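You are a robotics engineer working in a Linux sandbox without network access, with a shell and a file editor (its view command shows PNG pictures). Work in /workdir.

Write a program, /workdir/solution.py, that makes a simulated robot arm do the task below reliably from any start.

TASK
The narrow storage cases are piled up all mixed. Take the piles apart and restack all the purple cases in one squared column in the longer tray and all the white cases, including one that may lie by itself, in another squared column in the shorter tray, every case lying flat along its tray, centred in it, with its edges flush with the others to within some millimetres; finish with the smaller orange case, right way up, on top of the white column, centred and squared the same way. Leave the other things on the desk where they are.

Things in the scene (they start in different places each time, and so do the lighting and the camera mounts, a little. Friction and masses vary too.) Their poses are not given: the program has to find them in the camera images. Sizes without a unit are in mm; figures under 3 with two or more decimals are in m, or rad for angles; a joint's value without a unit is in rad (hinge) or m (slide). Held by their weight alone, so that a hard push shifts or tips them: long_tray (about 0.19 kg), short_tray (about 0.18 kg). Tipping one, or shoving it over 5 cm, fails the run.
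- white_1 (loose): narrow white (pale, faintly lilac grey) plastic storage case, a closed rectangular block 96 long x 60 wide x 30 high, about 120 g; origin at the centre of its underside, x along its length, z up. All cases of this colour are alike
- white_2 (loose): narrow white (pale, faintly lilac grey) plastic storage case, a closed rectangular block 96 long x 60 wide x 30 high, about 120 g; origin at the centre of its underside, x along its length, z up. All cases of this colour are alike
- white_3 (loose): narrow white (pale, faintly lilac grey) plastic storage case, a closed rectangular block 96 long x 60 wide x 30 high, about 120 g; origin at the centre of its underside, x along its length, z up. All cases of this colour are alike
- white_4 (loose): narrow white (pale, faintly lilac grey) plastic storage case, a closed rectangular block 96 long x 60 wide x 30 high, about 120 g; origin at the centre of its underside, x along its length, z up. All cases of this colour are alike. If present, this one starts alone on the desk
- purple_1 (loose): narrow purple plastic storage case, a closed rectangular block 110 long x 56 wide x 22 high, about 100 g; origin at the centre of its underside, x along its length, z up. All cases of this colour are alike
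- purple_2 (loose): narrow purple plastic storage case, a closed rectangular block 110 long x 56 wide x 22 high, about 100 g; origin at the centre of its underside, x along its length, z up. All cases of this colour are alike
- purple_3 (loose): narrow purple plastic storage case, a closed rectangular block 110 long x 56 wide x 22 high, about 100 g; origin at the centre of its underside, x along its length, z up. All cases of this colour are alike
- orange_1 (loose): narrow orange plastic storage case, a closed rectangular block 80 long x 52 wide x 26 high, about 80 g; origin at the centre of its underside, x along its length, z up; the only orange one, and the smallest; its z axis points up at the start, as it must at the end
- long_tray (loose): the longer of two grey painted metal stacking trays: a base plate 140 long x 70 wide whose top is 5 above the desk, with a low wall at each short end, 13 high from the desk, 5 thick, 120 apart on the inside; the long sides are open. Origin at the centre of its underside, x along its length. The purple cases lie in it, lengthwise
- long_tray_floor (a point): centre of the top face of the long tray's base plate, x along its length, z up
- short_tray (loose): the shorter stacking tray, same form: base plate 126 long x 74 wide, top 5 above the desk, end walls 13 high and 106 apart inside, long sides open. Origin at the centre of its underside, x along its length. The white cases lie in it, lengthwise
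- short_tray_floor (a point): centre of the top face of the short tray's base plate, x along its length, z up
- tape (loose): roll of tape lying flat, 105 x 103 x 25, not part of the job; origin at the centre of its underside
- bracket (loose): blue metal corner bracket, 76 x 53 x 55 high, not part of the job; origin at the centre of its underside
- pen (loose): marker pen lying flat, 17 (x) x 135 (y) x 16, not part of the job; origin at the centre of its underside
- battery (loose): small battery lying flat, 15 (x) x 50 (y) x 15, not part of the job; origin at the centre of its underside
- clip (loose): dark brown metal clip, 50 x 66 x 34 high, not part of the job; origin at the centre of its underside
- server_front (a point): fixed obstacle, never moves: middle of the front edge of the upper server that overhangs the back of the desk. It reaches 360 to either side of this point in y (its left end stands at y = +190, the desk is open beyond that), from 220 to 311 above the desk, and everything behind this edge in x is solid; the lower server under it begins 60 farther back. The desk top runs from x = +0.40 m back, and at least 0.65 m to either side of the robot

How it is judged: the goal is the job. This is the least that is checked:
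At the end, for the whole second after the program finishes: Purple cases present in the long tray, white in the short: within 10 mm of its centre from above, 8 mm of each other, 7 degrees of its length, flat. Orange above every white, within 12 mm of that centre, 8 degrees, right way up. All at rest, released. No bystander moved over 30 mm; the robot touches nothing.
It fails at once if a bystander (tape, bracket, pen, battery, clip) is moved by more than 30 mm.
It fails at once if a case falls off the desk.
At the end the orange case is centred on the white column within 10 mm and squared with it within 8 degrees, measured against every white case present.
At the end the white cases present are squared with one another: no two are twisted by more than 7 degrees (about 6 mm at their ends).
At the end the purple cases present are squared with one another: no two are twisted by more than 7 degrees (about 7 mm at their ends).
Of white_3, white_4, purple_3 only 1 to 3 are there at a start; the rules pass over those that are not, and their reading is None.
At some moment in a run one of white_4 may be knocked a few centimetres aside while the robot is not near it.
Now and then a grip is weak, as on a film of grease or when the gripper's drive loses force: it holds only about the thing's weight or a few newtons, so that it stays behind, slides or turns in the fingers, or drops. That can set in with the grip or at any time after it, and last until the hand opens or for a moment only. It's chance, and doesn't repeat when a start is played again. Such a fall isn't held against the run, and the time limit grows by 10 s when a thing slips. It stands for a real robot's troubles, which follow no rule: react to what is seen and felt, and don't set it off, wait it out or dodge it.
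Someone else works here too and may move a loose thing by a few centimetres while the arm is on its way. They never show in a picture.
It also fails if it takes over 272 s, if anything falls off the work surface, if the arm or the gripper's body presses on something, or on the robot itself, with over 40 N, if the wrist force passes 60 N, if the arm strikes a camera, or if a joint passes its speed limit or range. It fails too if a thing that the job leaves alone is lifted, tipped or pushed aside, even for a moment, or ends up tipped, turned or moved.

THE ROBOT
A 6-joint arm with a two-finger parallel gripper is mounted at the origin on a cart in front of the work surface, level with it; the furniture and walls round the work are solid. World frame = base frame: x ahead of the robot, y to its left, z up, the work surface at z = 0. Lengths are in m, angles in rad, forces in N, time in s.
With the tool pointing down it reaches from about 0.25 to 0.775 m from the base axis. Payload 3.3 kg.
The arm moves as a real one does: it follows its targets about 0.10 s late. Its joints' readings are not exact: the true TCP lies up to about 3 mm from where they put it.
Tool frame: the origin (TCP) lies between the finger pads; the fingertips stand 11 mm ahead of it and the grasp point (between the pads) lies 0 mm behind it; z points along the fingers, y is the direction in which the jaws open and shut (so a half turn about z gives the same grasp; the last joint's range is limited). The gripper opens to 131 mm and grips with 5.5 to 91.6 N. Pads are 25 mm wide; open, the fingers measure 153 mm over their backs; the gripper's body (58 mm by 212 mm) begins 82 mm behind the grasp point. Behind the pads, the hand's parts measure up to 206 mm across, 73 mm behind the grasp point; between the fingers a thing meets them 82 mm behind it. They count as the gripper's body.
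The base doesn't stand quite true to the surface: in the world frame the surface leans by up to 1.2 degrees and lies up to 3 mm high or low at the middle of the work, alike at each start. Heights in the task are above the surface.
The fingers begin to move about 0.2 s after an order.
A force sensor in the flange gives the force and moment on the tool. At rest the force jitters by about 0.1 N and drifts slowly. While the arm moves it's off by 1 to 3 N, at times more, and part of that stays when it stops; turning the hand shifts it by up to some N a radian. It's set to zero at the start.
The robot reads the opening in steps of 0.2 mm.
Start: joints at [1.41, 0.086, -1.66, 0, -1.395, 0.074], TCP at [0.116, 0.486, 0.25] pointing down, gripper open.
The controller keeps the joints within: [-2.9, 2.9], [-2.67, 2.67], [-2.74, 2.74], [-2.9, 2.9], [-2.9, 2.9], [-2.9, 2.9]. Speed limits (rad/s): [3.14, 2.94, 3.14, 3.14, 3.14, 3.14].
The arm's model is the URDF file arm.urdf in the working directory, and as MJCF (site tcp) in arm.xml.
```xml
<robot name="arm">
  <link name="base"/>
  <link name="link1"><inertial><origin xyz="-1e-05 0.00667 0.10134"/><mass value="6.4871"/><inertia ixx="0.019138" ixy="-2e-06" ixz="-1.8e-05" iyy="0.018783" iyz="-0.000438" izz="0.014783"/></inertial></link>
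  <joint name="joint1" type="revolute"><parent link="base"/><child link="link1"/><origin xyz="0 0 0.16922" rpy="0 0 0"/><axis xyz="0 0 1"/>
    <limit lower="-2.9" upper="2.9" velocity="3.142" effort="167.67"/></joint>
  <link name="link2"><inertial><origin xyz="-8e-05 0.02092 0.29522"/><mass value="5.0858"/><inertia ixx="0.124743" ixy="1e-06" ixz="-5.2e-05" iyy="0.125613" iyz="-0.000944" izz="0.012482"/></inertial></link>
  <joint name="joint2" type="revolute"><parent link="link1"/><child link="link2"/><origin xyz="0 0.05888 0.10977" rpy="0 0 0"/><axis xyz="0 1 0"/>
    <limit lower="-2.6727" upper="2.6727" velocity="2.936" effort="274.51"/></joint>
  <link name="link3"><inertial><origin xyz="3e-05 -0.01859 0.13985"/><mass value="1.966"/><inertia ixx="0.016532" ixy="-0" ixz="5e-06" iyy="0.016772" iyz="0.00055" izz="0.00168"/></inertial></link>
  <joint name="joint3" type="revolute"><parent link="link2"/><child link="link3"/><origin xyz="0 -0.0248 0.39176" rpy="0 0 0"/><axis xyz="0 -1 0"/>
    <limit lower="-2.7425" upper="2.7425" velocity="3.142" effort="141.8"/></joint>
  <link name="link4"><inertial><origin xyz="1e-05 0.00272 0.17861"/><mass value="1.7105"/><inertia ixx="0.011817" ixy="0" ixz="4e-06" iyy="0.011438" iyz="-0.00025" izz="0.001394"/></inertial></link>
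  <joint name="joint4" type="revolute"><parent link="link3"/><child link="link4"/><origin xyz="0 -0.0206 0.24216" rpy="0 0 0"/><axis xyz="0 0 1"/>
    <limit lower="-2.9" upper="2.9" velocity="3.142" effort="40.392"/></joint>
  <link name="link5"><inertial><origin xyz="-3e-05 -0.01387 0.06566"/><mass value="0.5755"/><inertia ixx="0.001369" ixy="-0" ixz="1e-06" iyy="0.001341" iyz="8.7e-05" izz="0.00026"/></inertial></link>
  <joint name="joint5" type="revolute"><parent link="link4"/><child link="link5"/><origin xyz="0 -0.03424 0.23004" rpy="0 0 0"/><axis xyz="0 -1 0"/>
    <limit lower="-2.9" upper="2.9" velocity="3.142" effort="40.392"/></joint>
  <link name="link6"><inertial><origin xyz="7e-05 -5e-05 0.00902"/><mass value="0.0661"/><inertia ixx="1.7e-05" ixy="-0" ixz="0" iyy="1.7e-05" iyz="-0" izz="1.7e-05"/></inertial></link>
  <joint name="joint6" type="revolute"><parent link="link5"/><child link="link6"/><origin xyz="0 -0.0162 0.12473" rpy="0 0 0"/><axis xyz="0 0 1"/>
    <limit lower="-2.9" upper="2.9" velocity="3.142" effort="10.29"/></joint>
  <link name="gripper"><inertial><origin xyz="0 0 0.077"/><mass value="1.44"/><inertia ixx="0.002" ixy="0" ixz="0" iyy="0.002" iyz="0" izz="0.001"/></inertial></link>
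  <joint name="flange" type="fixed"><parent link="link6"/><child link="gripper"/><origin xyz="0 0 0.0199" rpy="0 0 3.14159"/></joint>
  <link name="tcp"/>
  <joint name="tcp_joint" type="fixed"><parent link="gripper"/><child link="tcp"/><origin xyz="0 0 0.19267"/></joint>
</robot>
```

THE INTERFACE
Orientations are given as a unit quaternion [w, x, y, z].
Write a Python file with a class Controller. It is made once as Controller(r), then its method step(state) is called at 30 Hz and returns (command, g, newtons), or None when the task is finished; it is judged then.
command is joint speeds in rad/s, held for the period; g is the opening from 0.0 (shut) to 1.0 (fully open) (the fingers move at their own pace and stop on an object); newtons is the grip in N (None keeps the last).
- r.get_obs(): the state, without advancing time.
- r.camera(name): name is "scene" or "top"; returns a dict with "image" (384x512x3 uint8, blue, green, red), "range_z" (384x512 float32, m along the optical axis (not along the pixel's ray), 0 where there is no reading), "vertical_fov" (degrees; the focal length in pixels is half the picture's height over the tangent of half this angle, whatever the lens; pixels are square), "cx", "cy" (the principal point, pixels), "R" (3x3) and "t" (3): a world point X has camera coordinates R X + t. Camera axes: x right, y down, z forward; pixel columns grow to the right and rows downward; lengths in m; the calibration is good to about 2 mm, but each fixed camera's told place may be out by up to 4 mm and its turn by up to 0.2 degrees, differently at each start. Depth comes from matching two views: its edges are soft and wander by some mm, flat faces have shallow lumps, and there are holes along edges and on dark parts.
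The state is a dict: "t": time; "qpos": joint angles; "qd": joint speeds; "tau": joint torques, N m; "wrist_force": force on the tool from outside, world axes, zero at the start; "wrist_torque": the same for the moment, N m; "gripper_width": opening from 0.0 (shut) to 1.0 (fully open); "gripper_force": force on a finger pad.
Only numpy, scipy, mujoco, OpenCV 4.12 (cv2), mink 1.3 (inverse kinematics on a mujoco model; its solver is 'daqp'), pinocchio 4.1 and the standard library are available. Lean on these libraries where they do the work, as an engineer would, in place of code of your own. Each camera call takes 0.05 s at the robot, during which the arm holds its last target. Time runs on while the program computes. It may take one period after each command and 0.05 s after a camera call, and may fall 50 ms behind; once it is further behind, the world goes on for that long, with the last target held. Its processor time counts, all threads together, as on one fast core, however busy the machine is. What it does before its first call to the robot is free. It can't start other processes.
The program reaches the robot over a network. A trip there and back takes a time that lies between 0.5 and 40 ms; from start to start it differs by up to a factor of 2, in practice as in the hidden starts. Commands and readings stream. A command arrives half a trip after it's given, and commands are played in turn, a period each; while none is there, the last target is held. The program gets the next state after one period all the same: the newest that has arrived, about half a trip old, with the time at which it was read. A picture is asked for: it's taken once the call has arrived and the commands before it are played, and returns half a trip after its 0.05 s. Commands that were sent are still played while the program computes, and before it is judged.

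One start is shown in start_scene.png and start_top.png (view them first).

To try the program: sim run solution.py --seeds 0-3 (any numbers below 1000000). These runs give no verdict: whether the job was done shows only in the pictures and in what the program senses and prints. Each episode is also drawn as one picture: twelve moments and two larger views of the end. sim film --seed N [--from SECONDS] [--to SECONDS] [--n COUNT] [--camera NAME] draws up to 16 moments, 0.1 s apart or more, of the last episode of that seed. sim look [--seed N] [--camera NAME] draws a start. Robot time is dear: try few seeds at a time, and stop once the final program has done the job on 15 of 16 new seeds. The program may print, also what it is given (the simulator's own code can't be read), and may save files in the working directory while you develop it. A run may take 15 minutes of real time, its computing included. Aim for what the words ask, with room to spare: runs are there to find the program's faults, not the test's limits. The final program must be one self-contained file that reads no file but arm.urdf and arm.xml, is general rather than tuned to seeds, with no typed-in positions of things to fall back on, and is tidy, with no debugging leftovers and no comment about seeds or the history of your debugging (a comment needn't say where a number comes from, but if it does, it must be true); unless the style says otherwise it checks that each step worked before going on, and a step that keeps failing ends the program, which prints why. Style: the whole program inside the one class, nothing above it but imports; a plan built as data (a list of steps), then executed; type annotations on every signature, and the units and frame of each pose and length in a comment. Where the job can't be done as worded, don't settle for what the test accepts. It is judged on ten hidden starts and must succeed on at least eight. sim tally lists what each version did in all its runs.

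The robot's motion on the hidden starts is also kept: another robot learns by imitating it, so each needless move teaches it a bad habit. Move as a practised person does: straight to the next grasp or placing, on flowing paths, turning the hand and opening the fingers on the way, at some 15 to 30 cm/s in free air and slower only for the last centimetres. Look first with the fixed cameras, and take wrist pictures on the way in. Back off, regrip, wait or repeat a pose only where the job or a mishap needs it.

View /workdir/start_scene.png

View /workdir/start_top.png

```bash
cd /workdir; ls -la; cat arm.xml; sim --help; nproc; python -V
```

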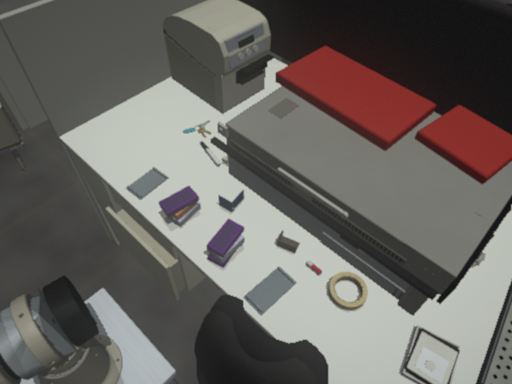

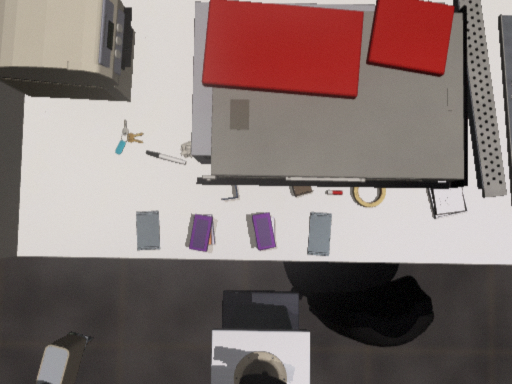

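```text
total 524
drwxr-xr-x  3 agent agent   4096 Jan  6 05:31 .
drwxr-xr-x 23 root  root    4096 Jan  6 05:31 ..
-rw-r--r--  1 agent agent   3051 Jan  1  1970 arm.urdf
-rw-r--r--  1 agent agent   2087 Jan  1  1970 arm.xml
drwxr-xr-x  2 agent agent   4096 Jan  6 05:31 pics
-rw-r--r--  1 agent agent 236650 Jan  1  1970 start_scene.png
-rw-r--r--  1 agent agent 276917 Jan  1  1970 start_top.png
<mujoco model="arm">
  <compiler angle="radian" eulerseq="XYZ"/>
  <worldbody>
    <body name="link1" pos="0 0 0.16922" euler="0 0 0">
      <joint name="joint1" axis="0 0 1" range="-2.9 2.9" armature="4.3"/>
      <inertial pos="-1e-05 0.00667 0.10134" mass="6.4871" fullinertia="0.019138 0.018783 0.014783 -2e-06 -1.8e-05 -0.000438"/>
      <body name="link2" pos="0 0.05888 0.10977" euler="0 0 0">
        <joint name="joint2" axis="0 1 0" range="-2.6727 2.6727" armature="11.4"/>
        <inertial pos="-8e-05 0.02092 0.29522" mass="5.0858" fullinertia="0.124743 0.125613 0.012482 1e-06 -5.2e-05 -0.000944"/>
        <body name="link3" pos="0 -0.0248 0.39176" euler="0 0 0">
          <joint name="joint3" axis="0 -1 0" range="-2.7425 2.7425" armature="3.92"/>
          <inertial pos="3e-05 -0.01859 0.13985" mass="1.966" fullinertia="0.016532 0.016772 0.00168 -0 5e-06 0.00055"/>
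          <body name="link4" pos="0 -0.0206 0.24216" euler="0 0 0">
            <joint name="joint4" axis="0 0 1" range="-2.9 2.9" armature="0.588"/>
            <inertial pos="1e-05 0.00272 0.17861" mass="1.7105" fullinertia="0.011817 0.011438 0.001394 0 4e-06 -0.00025"/>
            <body name="link5" pos="0 -0.03424 0.23004" euler="0 0 0">
              <joint name="joint5" axis="0 -1 0" range="-2.9 2.9" armature="0.346"/>
              <inertial pos="-3e-05 -0.01387 0.06566" mass="0.5755" fullinertia="0.001369 0.001341 0.00026 -0 1e-06 8.7e-05"/>
              <body name="link6" pos="0 -0.0162 0.12473" euler="0 0 0">
                <joint name="joint6" axis="0 0 1" range="-2.9 2.9" armature="0.0303"/>
                <inertial pos="7e-05 -5e-05 0.00902" mass="0.0661" fullinertia="1.7e-05 1.7e-05 1.7e-05 -0 0 -0"/>
                <body name="gripper" pos="0 0 0.0199" euler="0 0 3.14159">
                  <inertial pos="0 0 0.077" mass="1.44" diaginertia="0.002 0.002 0.001"/>
                  <site name="tcp" pos="0 0 0.19267"/>
                </body>
              </body>
            </body>
          </body>
        </body>
      </body>
    </body>
  </worldbody>
</mujoco>usage: sim [-h] {run,look,film,tally} ...

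positional arguments:
  {run,look,film,tally}

options:
  -h, --help            show this help message and exit
4
Python 3.13.15
```

```bash
cd /workdir; for c in run look film tally; do sim $c --help; done; ls pics; for s in 1 2 3; do sim look --seed $s; done; ls pics; python -c "import matplotlib; print(matplotlib.__version__)"
```

```text
usage: sim run [-h] [--seeds SEEDS] [--film] program

positional arguments:
  program

options:
  -h, --help     show this help message and exit
  --seeds SEEDS
  --film
usage: sim look [-h] [--seed SEED] [--camera CAMERA]

options:
  -h, --help       show this help message and exit
  --seed SEED
  --camera CAMERA
usage: sim film [-h] [--seed SEED] [--from START] [--to STOP] [--n N]
                [--camera CAMERA]

options:
  -h, --help       show this help message and exit
  --seed SEED
  --from START
  --to STOP
  --n N
  --camera CAMERA
usage: sim tally [-h] [program]

positional arguments:
  program

options:
  -h, --help  show this help message and exit
picture: /workdir/pics/look_1.png
picture: /workdir/pics/look_2.png
picture: /workdir/pics/look_3.png
look_1.png
look_2.png
look_3.png
Traceback (most recent call last):
  File "<string>", line 1, in <module>
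    import matplotlib; print(matplotlib.__version__)
    ^^^^^^^^^^^^^^^^^
ModuleNotFoundError: No module named 'matplotlib'
```

```bash
cd /workdir; mkdir -p data; cat > grab.py <<'E'
import numpy as np, pickle, time, os
class Controller:
    def __init__(s, r):
        s.r=r; s.n=0
    def step(s, st):
        d={'st':st}
        for k in range(3):
            for c in ('top','scene'):
                d[c,k]=s.r.camera(c)
        i=len(os.listdir('data'))
        pickle.dump(d,open(f'data/g{i}.pkl','wb'))
        print(i, st, s.r.get_obs()['t'])
        for c in ('top','scene'): print({k:v for k,v in d[c,0].items() if k not in('image','range_z')})
        return None
E
sim run grab.py --seeds 1-1; ls data
```

View /workdir/pics/look_1.png

```text
seed 1: ran (1.68 s)
  peaks (forces smoothed over 0.04 s; joint_speed as a share of its limit): {'wrist_N': 0.03, 'joint_speed': 0.0}
  printed:
    0 {'t': 0.0, 'qpos': array([ 1.41000366e+00,  8.65002859e-02, -1.66078733e+00,  9.64962594e-05,
           -1.39519519e+00,  7.40111706e-02]), 'qd': array([-3.55532266e-04,  5.56717430e-04, -2.41278423e-03, -6.70808385e-05,
            3.39666110e-03,  1.80104078e-03]), 'tau': array([  0.05277347, -28.07524995,  19.15482299,  -0.99253163,
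             0.04697779,   0.03549392]), 'wrist_force': array([0., 0., 0.]), 'wrist_torque': array([0.00638157, 0.00425413, 0.00240464]), 'gripper_force': 0.0, 'gripper_width': 0.9993901509376429} 0.375
    {'vertical_fov': 46.220343384859916, 'cx': 260.4976460967547, 'cy': 192.7505296364136, 'R': array([[-0.01939546, -0.9997085 ,  0.01437845],
           [-0.99927978,  0.01891401, -0.03289666],
           [ 0.03261512, -0.01500614, -0.99935533]]), 't': array([0.00465751, 0.56496227, 1.46205091])}
    {'vertical_fov': 52.45762604312762, 'cx': 251.0140058463433, 'cy': 193.0303529079613, 'R': array([[ 0.6777285 , -0.73530487,  0.00329015],
           [-0.56694658, -0.52539201, -0.63445631],
           [ 0.46824744,  0.42812378, -0.77295172]]), 't': array([-0.39887077,  0.45242579,  0.9320432 ])}
1 run
g0.pkl
```

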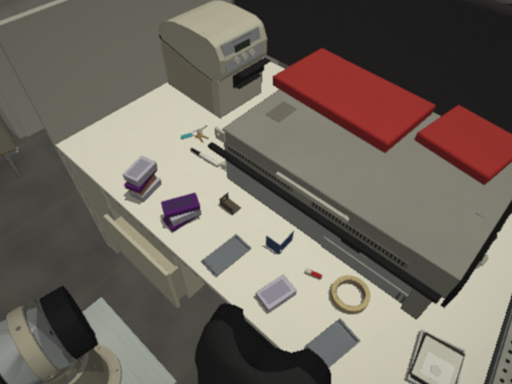

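```bash
cd /workdir; sed -i '/print/d' grab.py; sim run grab.py --seeds 2-12 | grep -c ran; ls data; cat > view.py <<'E'
import pickle, numpy as np, cv2, sys
def cloud(c):
    f=192/np.tan(np.radians(c['vertical_fov'])/2)
    v,u=np.mgrid[:384,:512]; z=c['range_z']
    P=np.stack([(u-c['cx'])/f*z,(v-c['cy'])/f*z,z],-1)
    return (P-c['t'])@c['R']
rows=[]
for i in range(12):
    d=pickle.load(open(f'data/g{i}.pkl','rb'))
    c=d['top',0]
    rows.append(cv2.resize(c['image'][150:275,60:460],None,fx=2,fy=2,interpolation=cv2.INTER_CUBIC))
cv2.imwrite('a.png',np.vstack([np.hstack(rows[i:i+2]) for i in range(0,12,2)]))
d=pickle.load(open(f'data/g0.pkl','rb'))
out=[]
for n,sl in (('top',np.s_[170:270,110:420]),('scene',np.s_[140:384,90:400])):
    c=d[n,0]; P=cloud(c)
    h=cv2.applyColorMap(np.clip((P[...,2]+.02)/.15*255,0,255).astype('u1'),cv2.COLORMAP_TURBO); h[c['range_z']==0]=0
    k=5 if n=='top' else 2.5
    if n=='top': out+= [cv2.resize(x[sl],None,fx=5,fy=5,interpolation=cv2.INTER_NEAREST) for x in (c['image'],h)]
    else: out.append(cv2.resize(np.hstack([c['image'][sl],h[sl]]),None,fx=2.5,fy=2.5,interpolation=cv2.INTER_NEAREST))
cv2.imwrite('b.png',np.vstack(out))
E
python view.py
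```

View /workdir/a.png

View /workdir/b.png

```text
11
g0.pkl
g1.pkl
g10.pkl
g11.pkl
g2.pkl
g3.pkl
g4.pkl
g5.pkl
g6.pkl
g7.pkl
g8.pkl
g9.pkl
```

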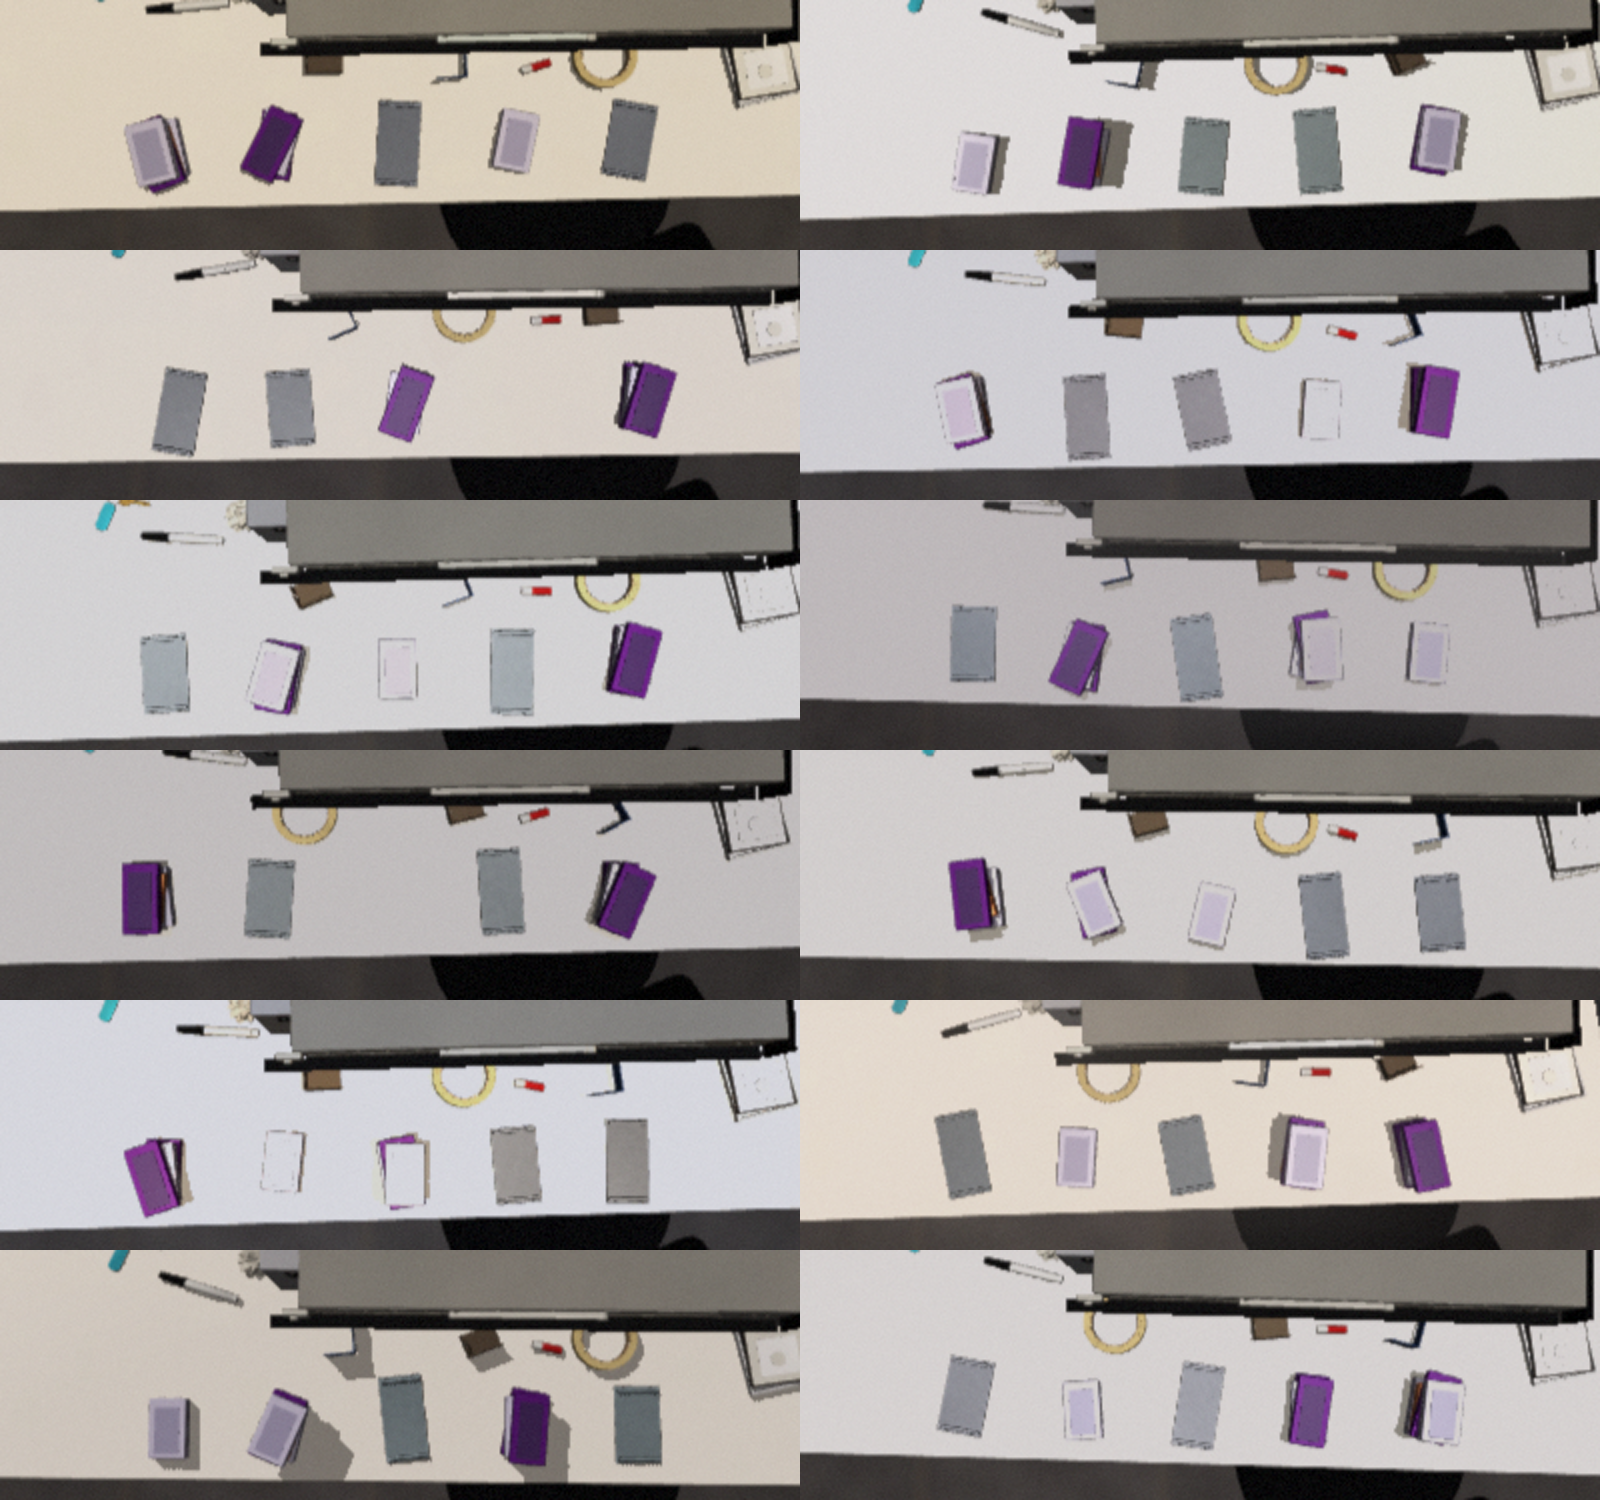

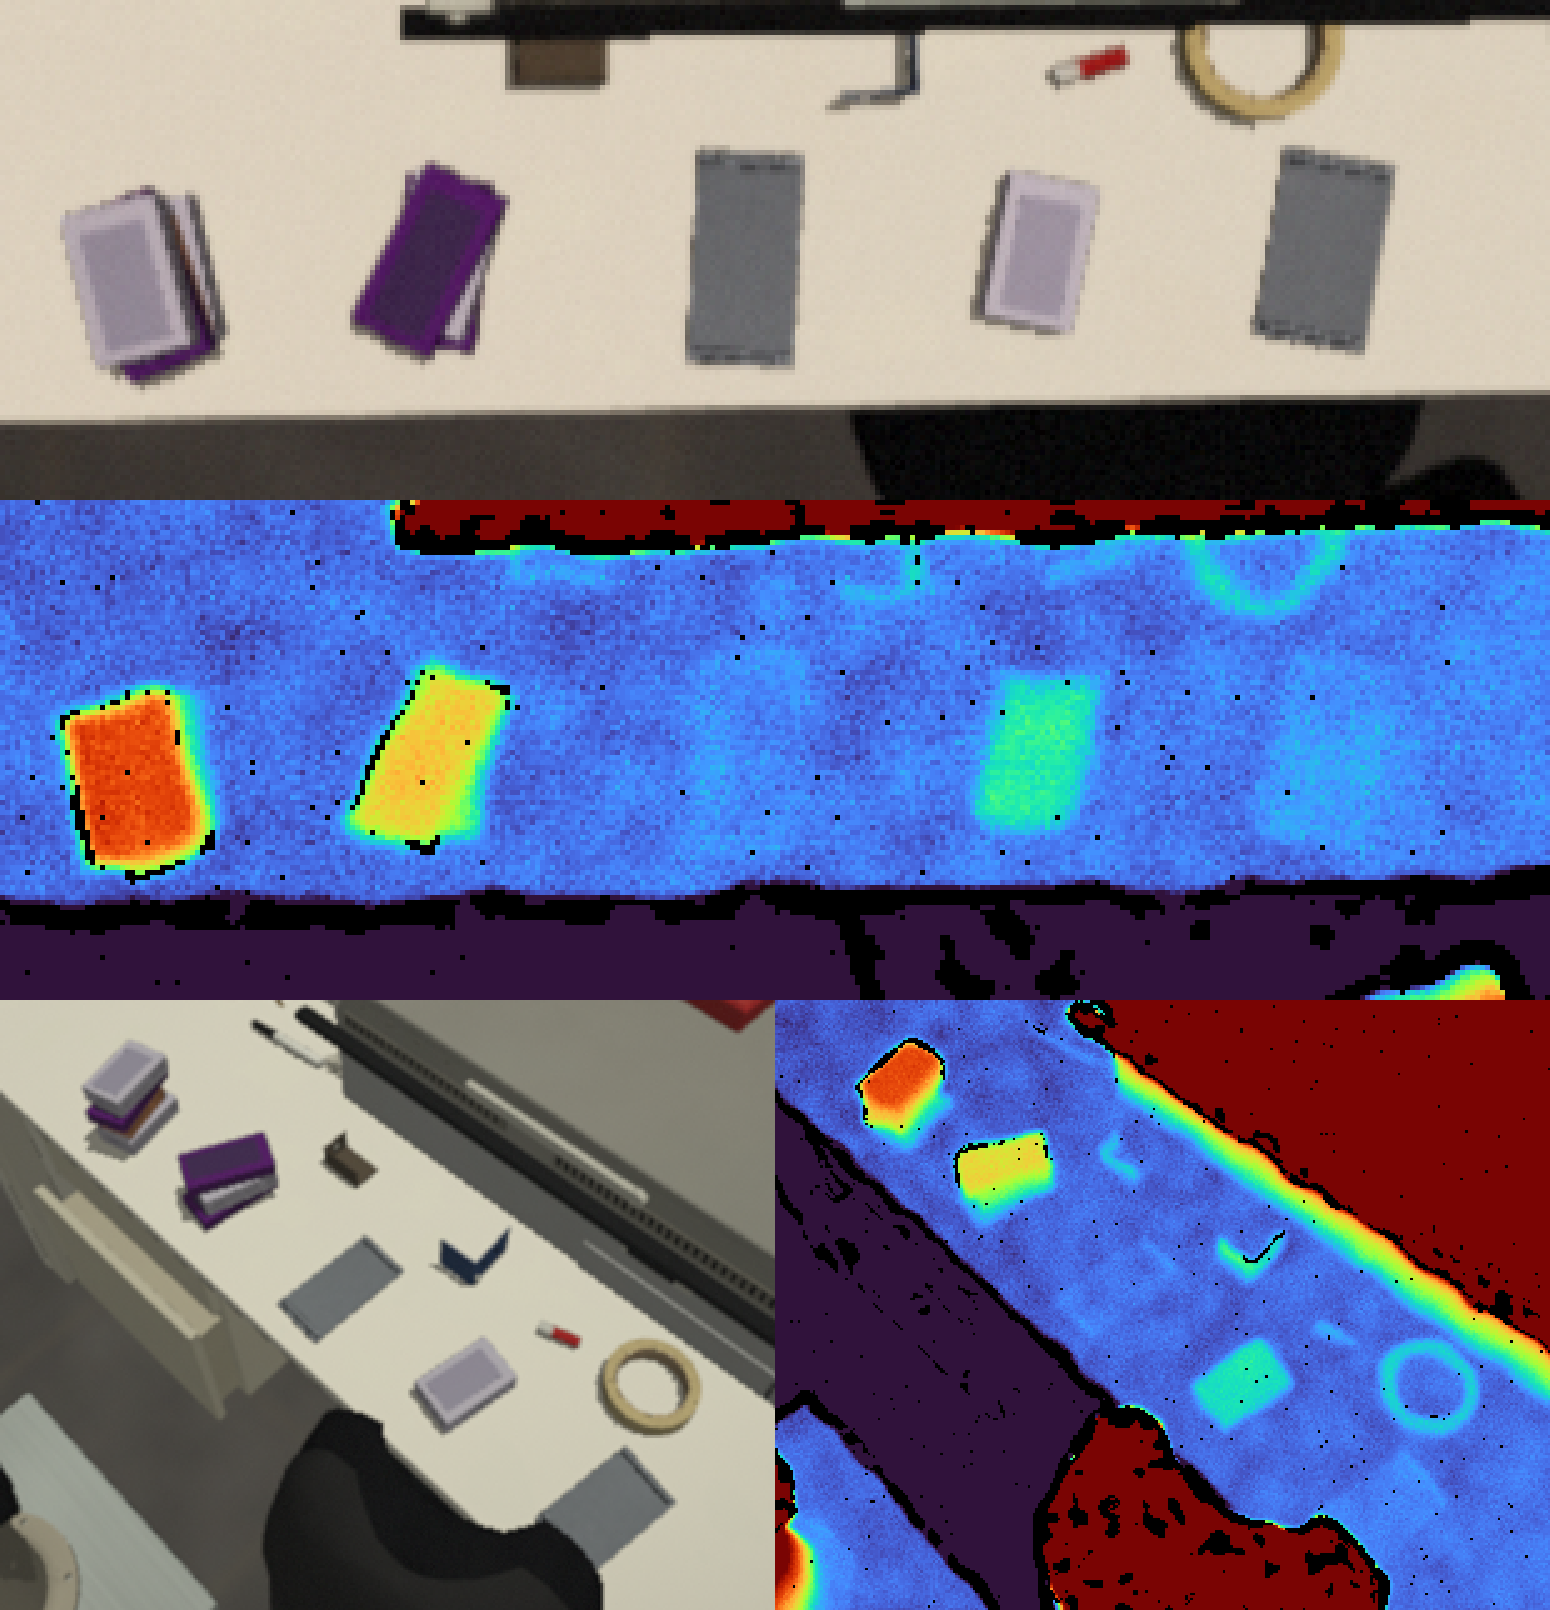

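```bash
cd /workdir; cat > v2.py <<'E'
import pickle, numpy as np, cv2, sys
from view import cloud
np.set_printoptions(precision=4,suppress=True,linewidth=200)
for i in range(12):
    d=pickle.load(open(f'data/g{i}.pkl','rb'))
    s=''
    for n in('top','scene'):
        c=d[n,0]; P=cloud(c)[c['range_z']>0]
        Q=P[(P[:,0]>.42)&(P[:,0]<.65)&(abs(P[:,1])<.6)&(abs(P[:,2])<.02)]
        for th in(.01,.005,.004,.004):
            A=np.c_[Q[:,0]-.5,Q[:,1],np.ones(len(Q))]; k=np.linalg.lstsq(A,Q[:,2],rcond=None)[0]; r=Q[:,2]-A@k; Q=Q[abs(r)<th]
        S=P[(P[:,0]>.45)&(P[:,1]<.15)&(P[:,1]>-.45)&(P[:,2]>.22)]
        C=P[(P[:,0]<.45)&(P[:,0]>.1)&(P[:,1]<.0)&(P[:,1]>-.6)&(P[:,2]>-.1)]
        s+=f"{n} C={-c['t']@c['R']} pl={k} srv={np.percentile(S[:,0],[.1,1])} ch={np.percentile(C[:,2],[99,99.9])}| "
    print(s)
d=pickle.load(open(f'data/g0.pkl','rb'))
out=[]
for n in('top','scene'):
    c=d[n,0]; P=cloud(c)
    h=cv2.applyColorMap(np.clip((P[...,2]+.4)/.8*255,0,255).astype('u1'),cv2.COLORMAP_TURBO); h[c['range_z']==0]=0
    out.append(np.hstack([c['image'],h]))
    print(n,[np.std(d[n,1]['range_z'][220:240,250:260]-c['range_z'][220:240,250:260]),np.std(d[n,1]['image'][220:240,250:260]*1.-c['image'][220:240,250:260])])
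cv2.imwrite('a.png',cv2.resize(np.vstack(out),None,fx=1.5,fy=1.5))
c=d['top',0];P=cloud(c)
print(P[160:185,300]); print(P[250:340:3,350])
o=[cv2.resize(cv2.applyColorMap(np.clip((cloud(d['top',k])[170:270,110:420,2]+.01)/.04*255,0,255).astype('u1'),cv2.COLORMAP_TURBO),None,fx=4,fy=4) for k in range(3)]
cv2.imwrite('b.png',np.vstack(o))
E
python v2.py
```

View /workdir/a.png

View /workdir/b.png

```text
top C=[0.517  0.0159 1.4796] pl=[-0.0056 -0.0061  0.0019] srv=[0.608  0.6143] ch=[0.3487 0.3519]| scene C=[ 0.0904 -0.4546  1.0088] pl=[-0.0023 -0.0051 -0.0018] srv=[0.6092 0.6136] ch=[0.3469 0.3479]| 
top C=[0.5015 0.0095 1.5063] pl=[ 0.0027 -0.0073 -0.0014] srv=[0.6145 0.6204] ch=[0.3486 0.3511]| scene C=[ 0.0711 -0.4743  1.0149] pl=[ 0.0012 -0.0034  0.0051] srv=[0.6027 0.6066] ch=[0.3511 0.3525]| 
top C=[0.5169 0.0089 1.5017] pl=[ 0.0014 -0.0099  0.0067] srv=[0.6104 0.6164] ch=[0.3562 0.3587]| scene C=[ 0.08   -0.463   1.0189] pl=[-0.0007 -0.0106 -0.0037] srv=[0.6097 0.614 ] ch=[0.3472 0.3484]| 
top C=[0.4925 0.0151 1.5065] pl=[-0.001  -0.0082  0.0009] srv=[0.6083 0.6144] ch=[0.3503 0.3533]| scene C=[ 0.081  -0.446   1.0062] pl=[-0.0049 -0.009   0.0008] srv=[0.608  0.6131] ch=[0.3508 0.352 ]| 
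top C=[0.5187 0.0144 1.4771] pl=[-0.0049 -0.0083  0.0047] srv=[0.6047 0.6114] ch=[0.3526 0.3551]| scene C=[ 0.0867 -0.4516  1.0286] pl=[ 0.0006 -0.0083  0.0018] srv=[0.6037 0.6075] ch=[0.3515 0.353 ]| 
top C=[ 0.5012 -0.0041  1.5061] pl=[-0.0035 -0.0091  0.0088] srv=[0.6114 0.6158] ch=[0.3571 0.3595]| scene C=[ 0.0923 -0.4461  1.0298] pl=[ 0.0025 -0.0072 -0.0016] srv=[0.6111 0.6156] ch=[0.3492 0.3506]| 
top C=[0.5188 0.0259 1.4758] pl=[-0.0032 -0.0054  0.0014] srv=[0.6144 0.6197] ch=[0.3494 0.3513]| scene C=[ 0.0617 -0.4674  1.0025] pl=[ 0.     -0.0056  0.0017] srv=[0.6032 0.6073] ch=[0.3501 0.3515]| 
top C=[0.4888 0.0092 1.5025] pl=[-0.0023 -0.0094 -0.0004] srv=[0.6153 0.6216] ch=[0.3494 0.3518]| scene C=[ 0.0729 -0.4414  1.0056] pl=[-0.0012 -0.004   0.0022] srv=[0.6051 0.6091] ch=[0.3507 0.3524]| 
top C=[0.4914 0.0225 1.4963] pl=[ 0.002  -0.006  -0.0022] srv=[0.61   0.6157] ch=[0.3481 0.3507]| scene C=[ 0.0591 -0.454   1.0257] pl=[-0.0013 -0.0084  0.0009] srv=[0.6104 0.6145] ch=[0.3503 0.3522]| 
top C=[0.505  0.0126 1.5096] pl=[-0.0005 -0.003   0.0023] srv=[0.6113 0.6169] ch=[0.35  0.353]| scene C=[ 0.062  -0.4531  1.0036] pl=[-0.003  -0.0053  0.0066] srv=[0.6063 0.6099] ch=[0.3533 0.3546]| 
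top C=[0.4945 0.0135 1.4767] pl=[-0.0004 -0.007  -0.0001] srv=[0.6069 0.6121] ch=[0.3507 0.353 ]| scene C=[ 0.0627 -0.4491  1.0266] pl=[-0.0035 -0.0077 -0.001 ] srv=[0.6029 0.6076] ch=[0.3494 0.3511]| 
top C=[0.4981 0.0072 1.5091] pl=[ 0.0034 -0.0063 -0.001 ] srv=[0.6102 0.6175] ch=[0.3491 0.3517]| scene C=[ 0.0917 -0.4588  1.0217] pl=[-0.001  -0.0086  0.0013] srv=[0.6053 0.6094] ch=[0.3498 0.3513]| 
top [np.float32(0.14654152), np.float64(2.3814351415340567)]
scene [np.float32(0.14848006), np.float64(0.698790621955771)]
[[ 0.6385 -0.1062  0.3121]
 [ 0.6361 -0.1064  0.3099]
 [ 0.6331 -0.106   0.3135]
 [ 0.6309 -0.1063  0.3092]
 [ 0.6285 -0.1065  0.3071]
 [ 0.6258 -0.1063  0.3086]
 [ 0.6242 -0.1075  0.2969]
 [ 0.6223 -0.1082  0.2887]
 [ 0.6202 -0.1089  0.2815]
 [ 0.6182 -0.1097  0.2735]
 [ 0.6165 -0.1109  0.2612]
 [ 0.6149 -0.1123  0.2478]
 [ 0.6129 -0.1133  0.2373]
 [ 0.6114 -0.1149  0.221 ]
 [ 0.6111 -0.1184  0.1869]
 [ 0.6119 -0.1238  0.1344]
 [ 0.6134 -0.1305  0.0689]
 [ 0.613  -0.1349  0.0266]
 [ 0.6108 -0.1365  0.0103]
 [ 0.608  -0.1373  0.0018]
 [ 0.6048 -0.1373  0.0012]
 [ 0.6012 -0.1366  0.0065]
 [ 0.5981 -0.1369  0.003 ]
 [ 0.5946 -0.1364  0.0074]
 [ 0.5916 -0.137   0.0008]]
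[[ 0.517   0.0159  1.4796]
 [ 0.3374 -0.3452 -0.2306]
 [ 0.517   0.0159  1.4796]
 [ 0.3137 -0.3466 -0.24  ]
 [ 0.3032 -0.3448 -0.2327]
 [ 0.2918 -0.3445 -0.233 ]
 [ 0.2804 -0.3443 -0.2333]
 [ 0.517   0.0159  1.4796]
 [ 0.517   0.0159  1.4796]
 [ 0.517   0.0159  1.4796]
 [ 0.2733 -0.2945 -0.0011]
 [ 0.2748 -0.2804  0.0646]
 [ 0.2697 -0.2752  0.0885]
 [ 0.2644 -0.2705  0.1097]
 [ 0.2625 -0.2625  0.1469]
 [ 0.2652 -0.2501  0.2053]
 [ 0.2719 -0.2344  0.2794]
 [ 0.2751 -0.2233  0.332 ]
 [ 0.517   0.0159  1.4796]
 [ 0.517   0.0159  1.4796]
 [ 0.517   0.0159  1.4796]
 [ 0.2446 -0.2227  0.3309]
 [ 0.2362 -0.2233  0.3271]
 [ 0.2284 -0.2233  0.3263]
 [ 0.2173 -0.2259  0.3125]
 [ 0.517   0.0159  1.4796]
 [ 0.517   0.0159  1.4796]
 [-0.0943 -0.4411 -0.7314]
 [-0.1101 -0.4416 -0.7358]
 [-0.1228 -0.44   -0.7296]]
```

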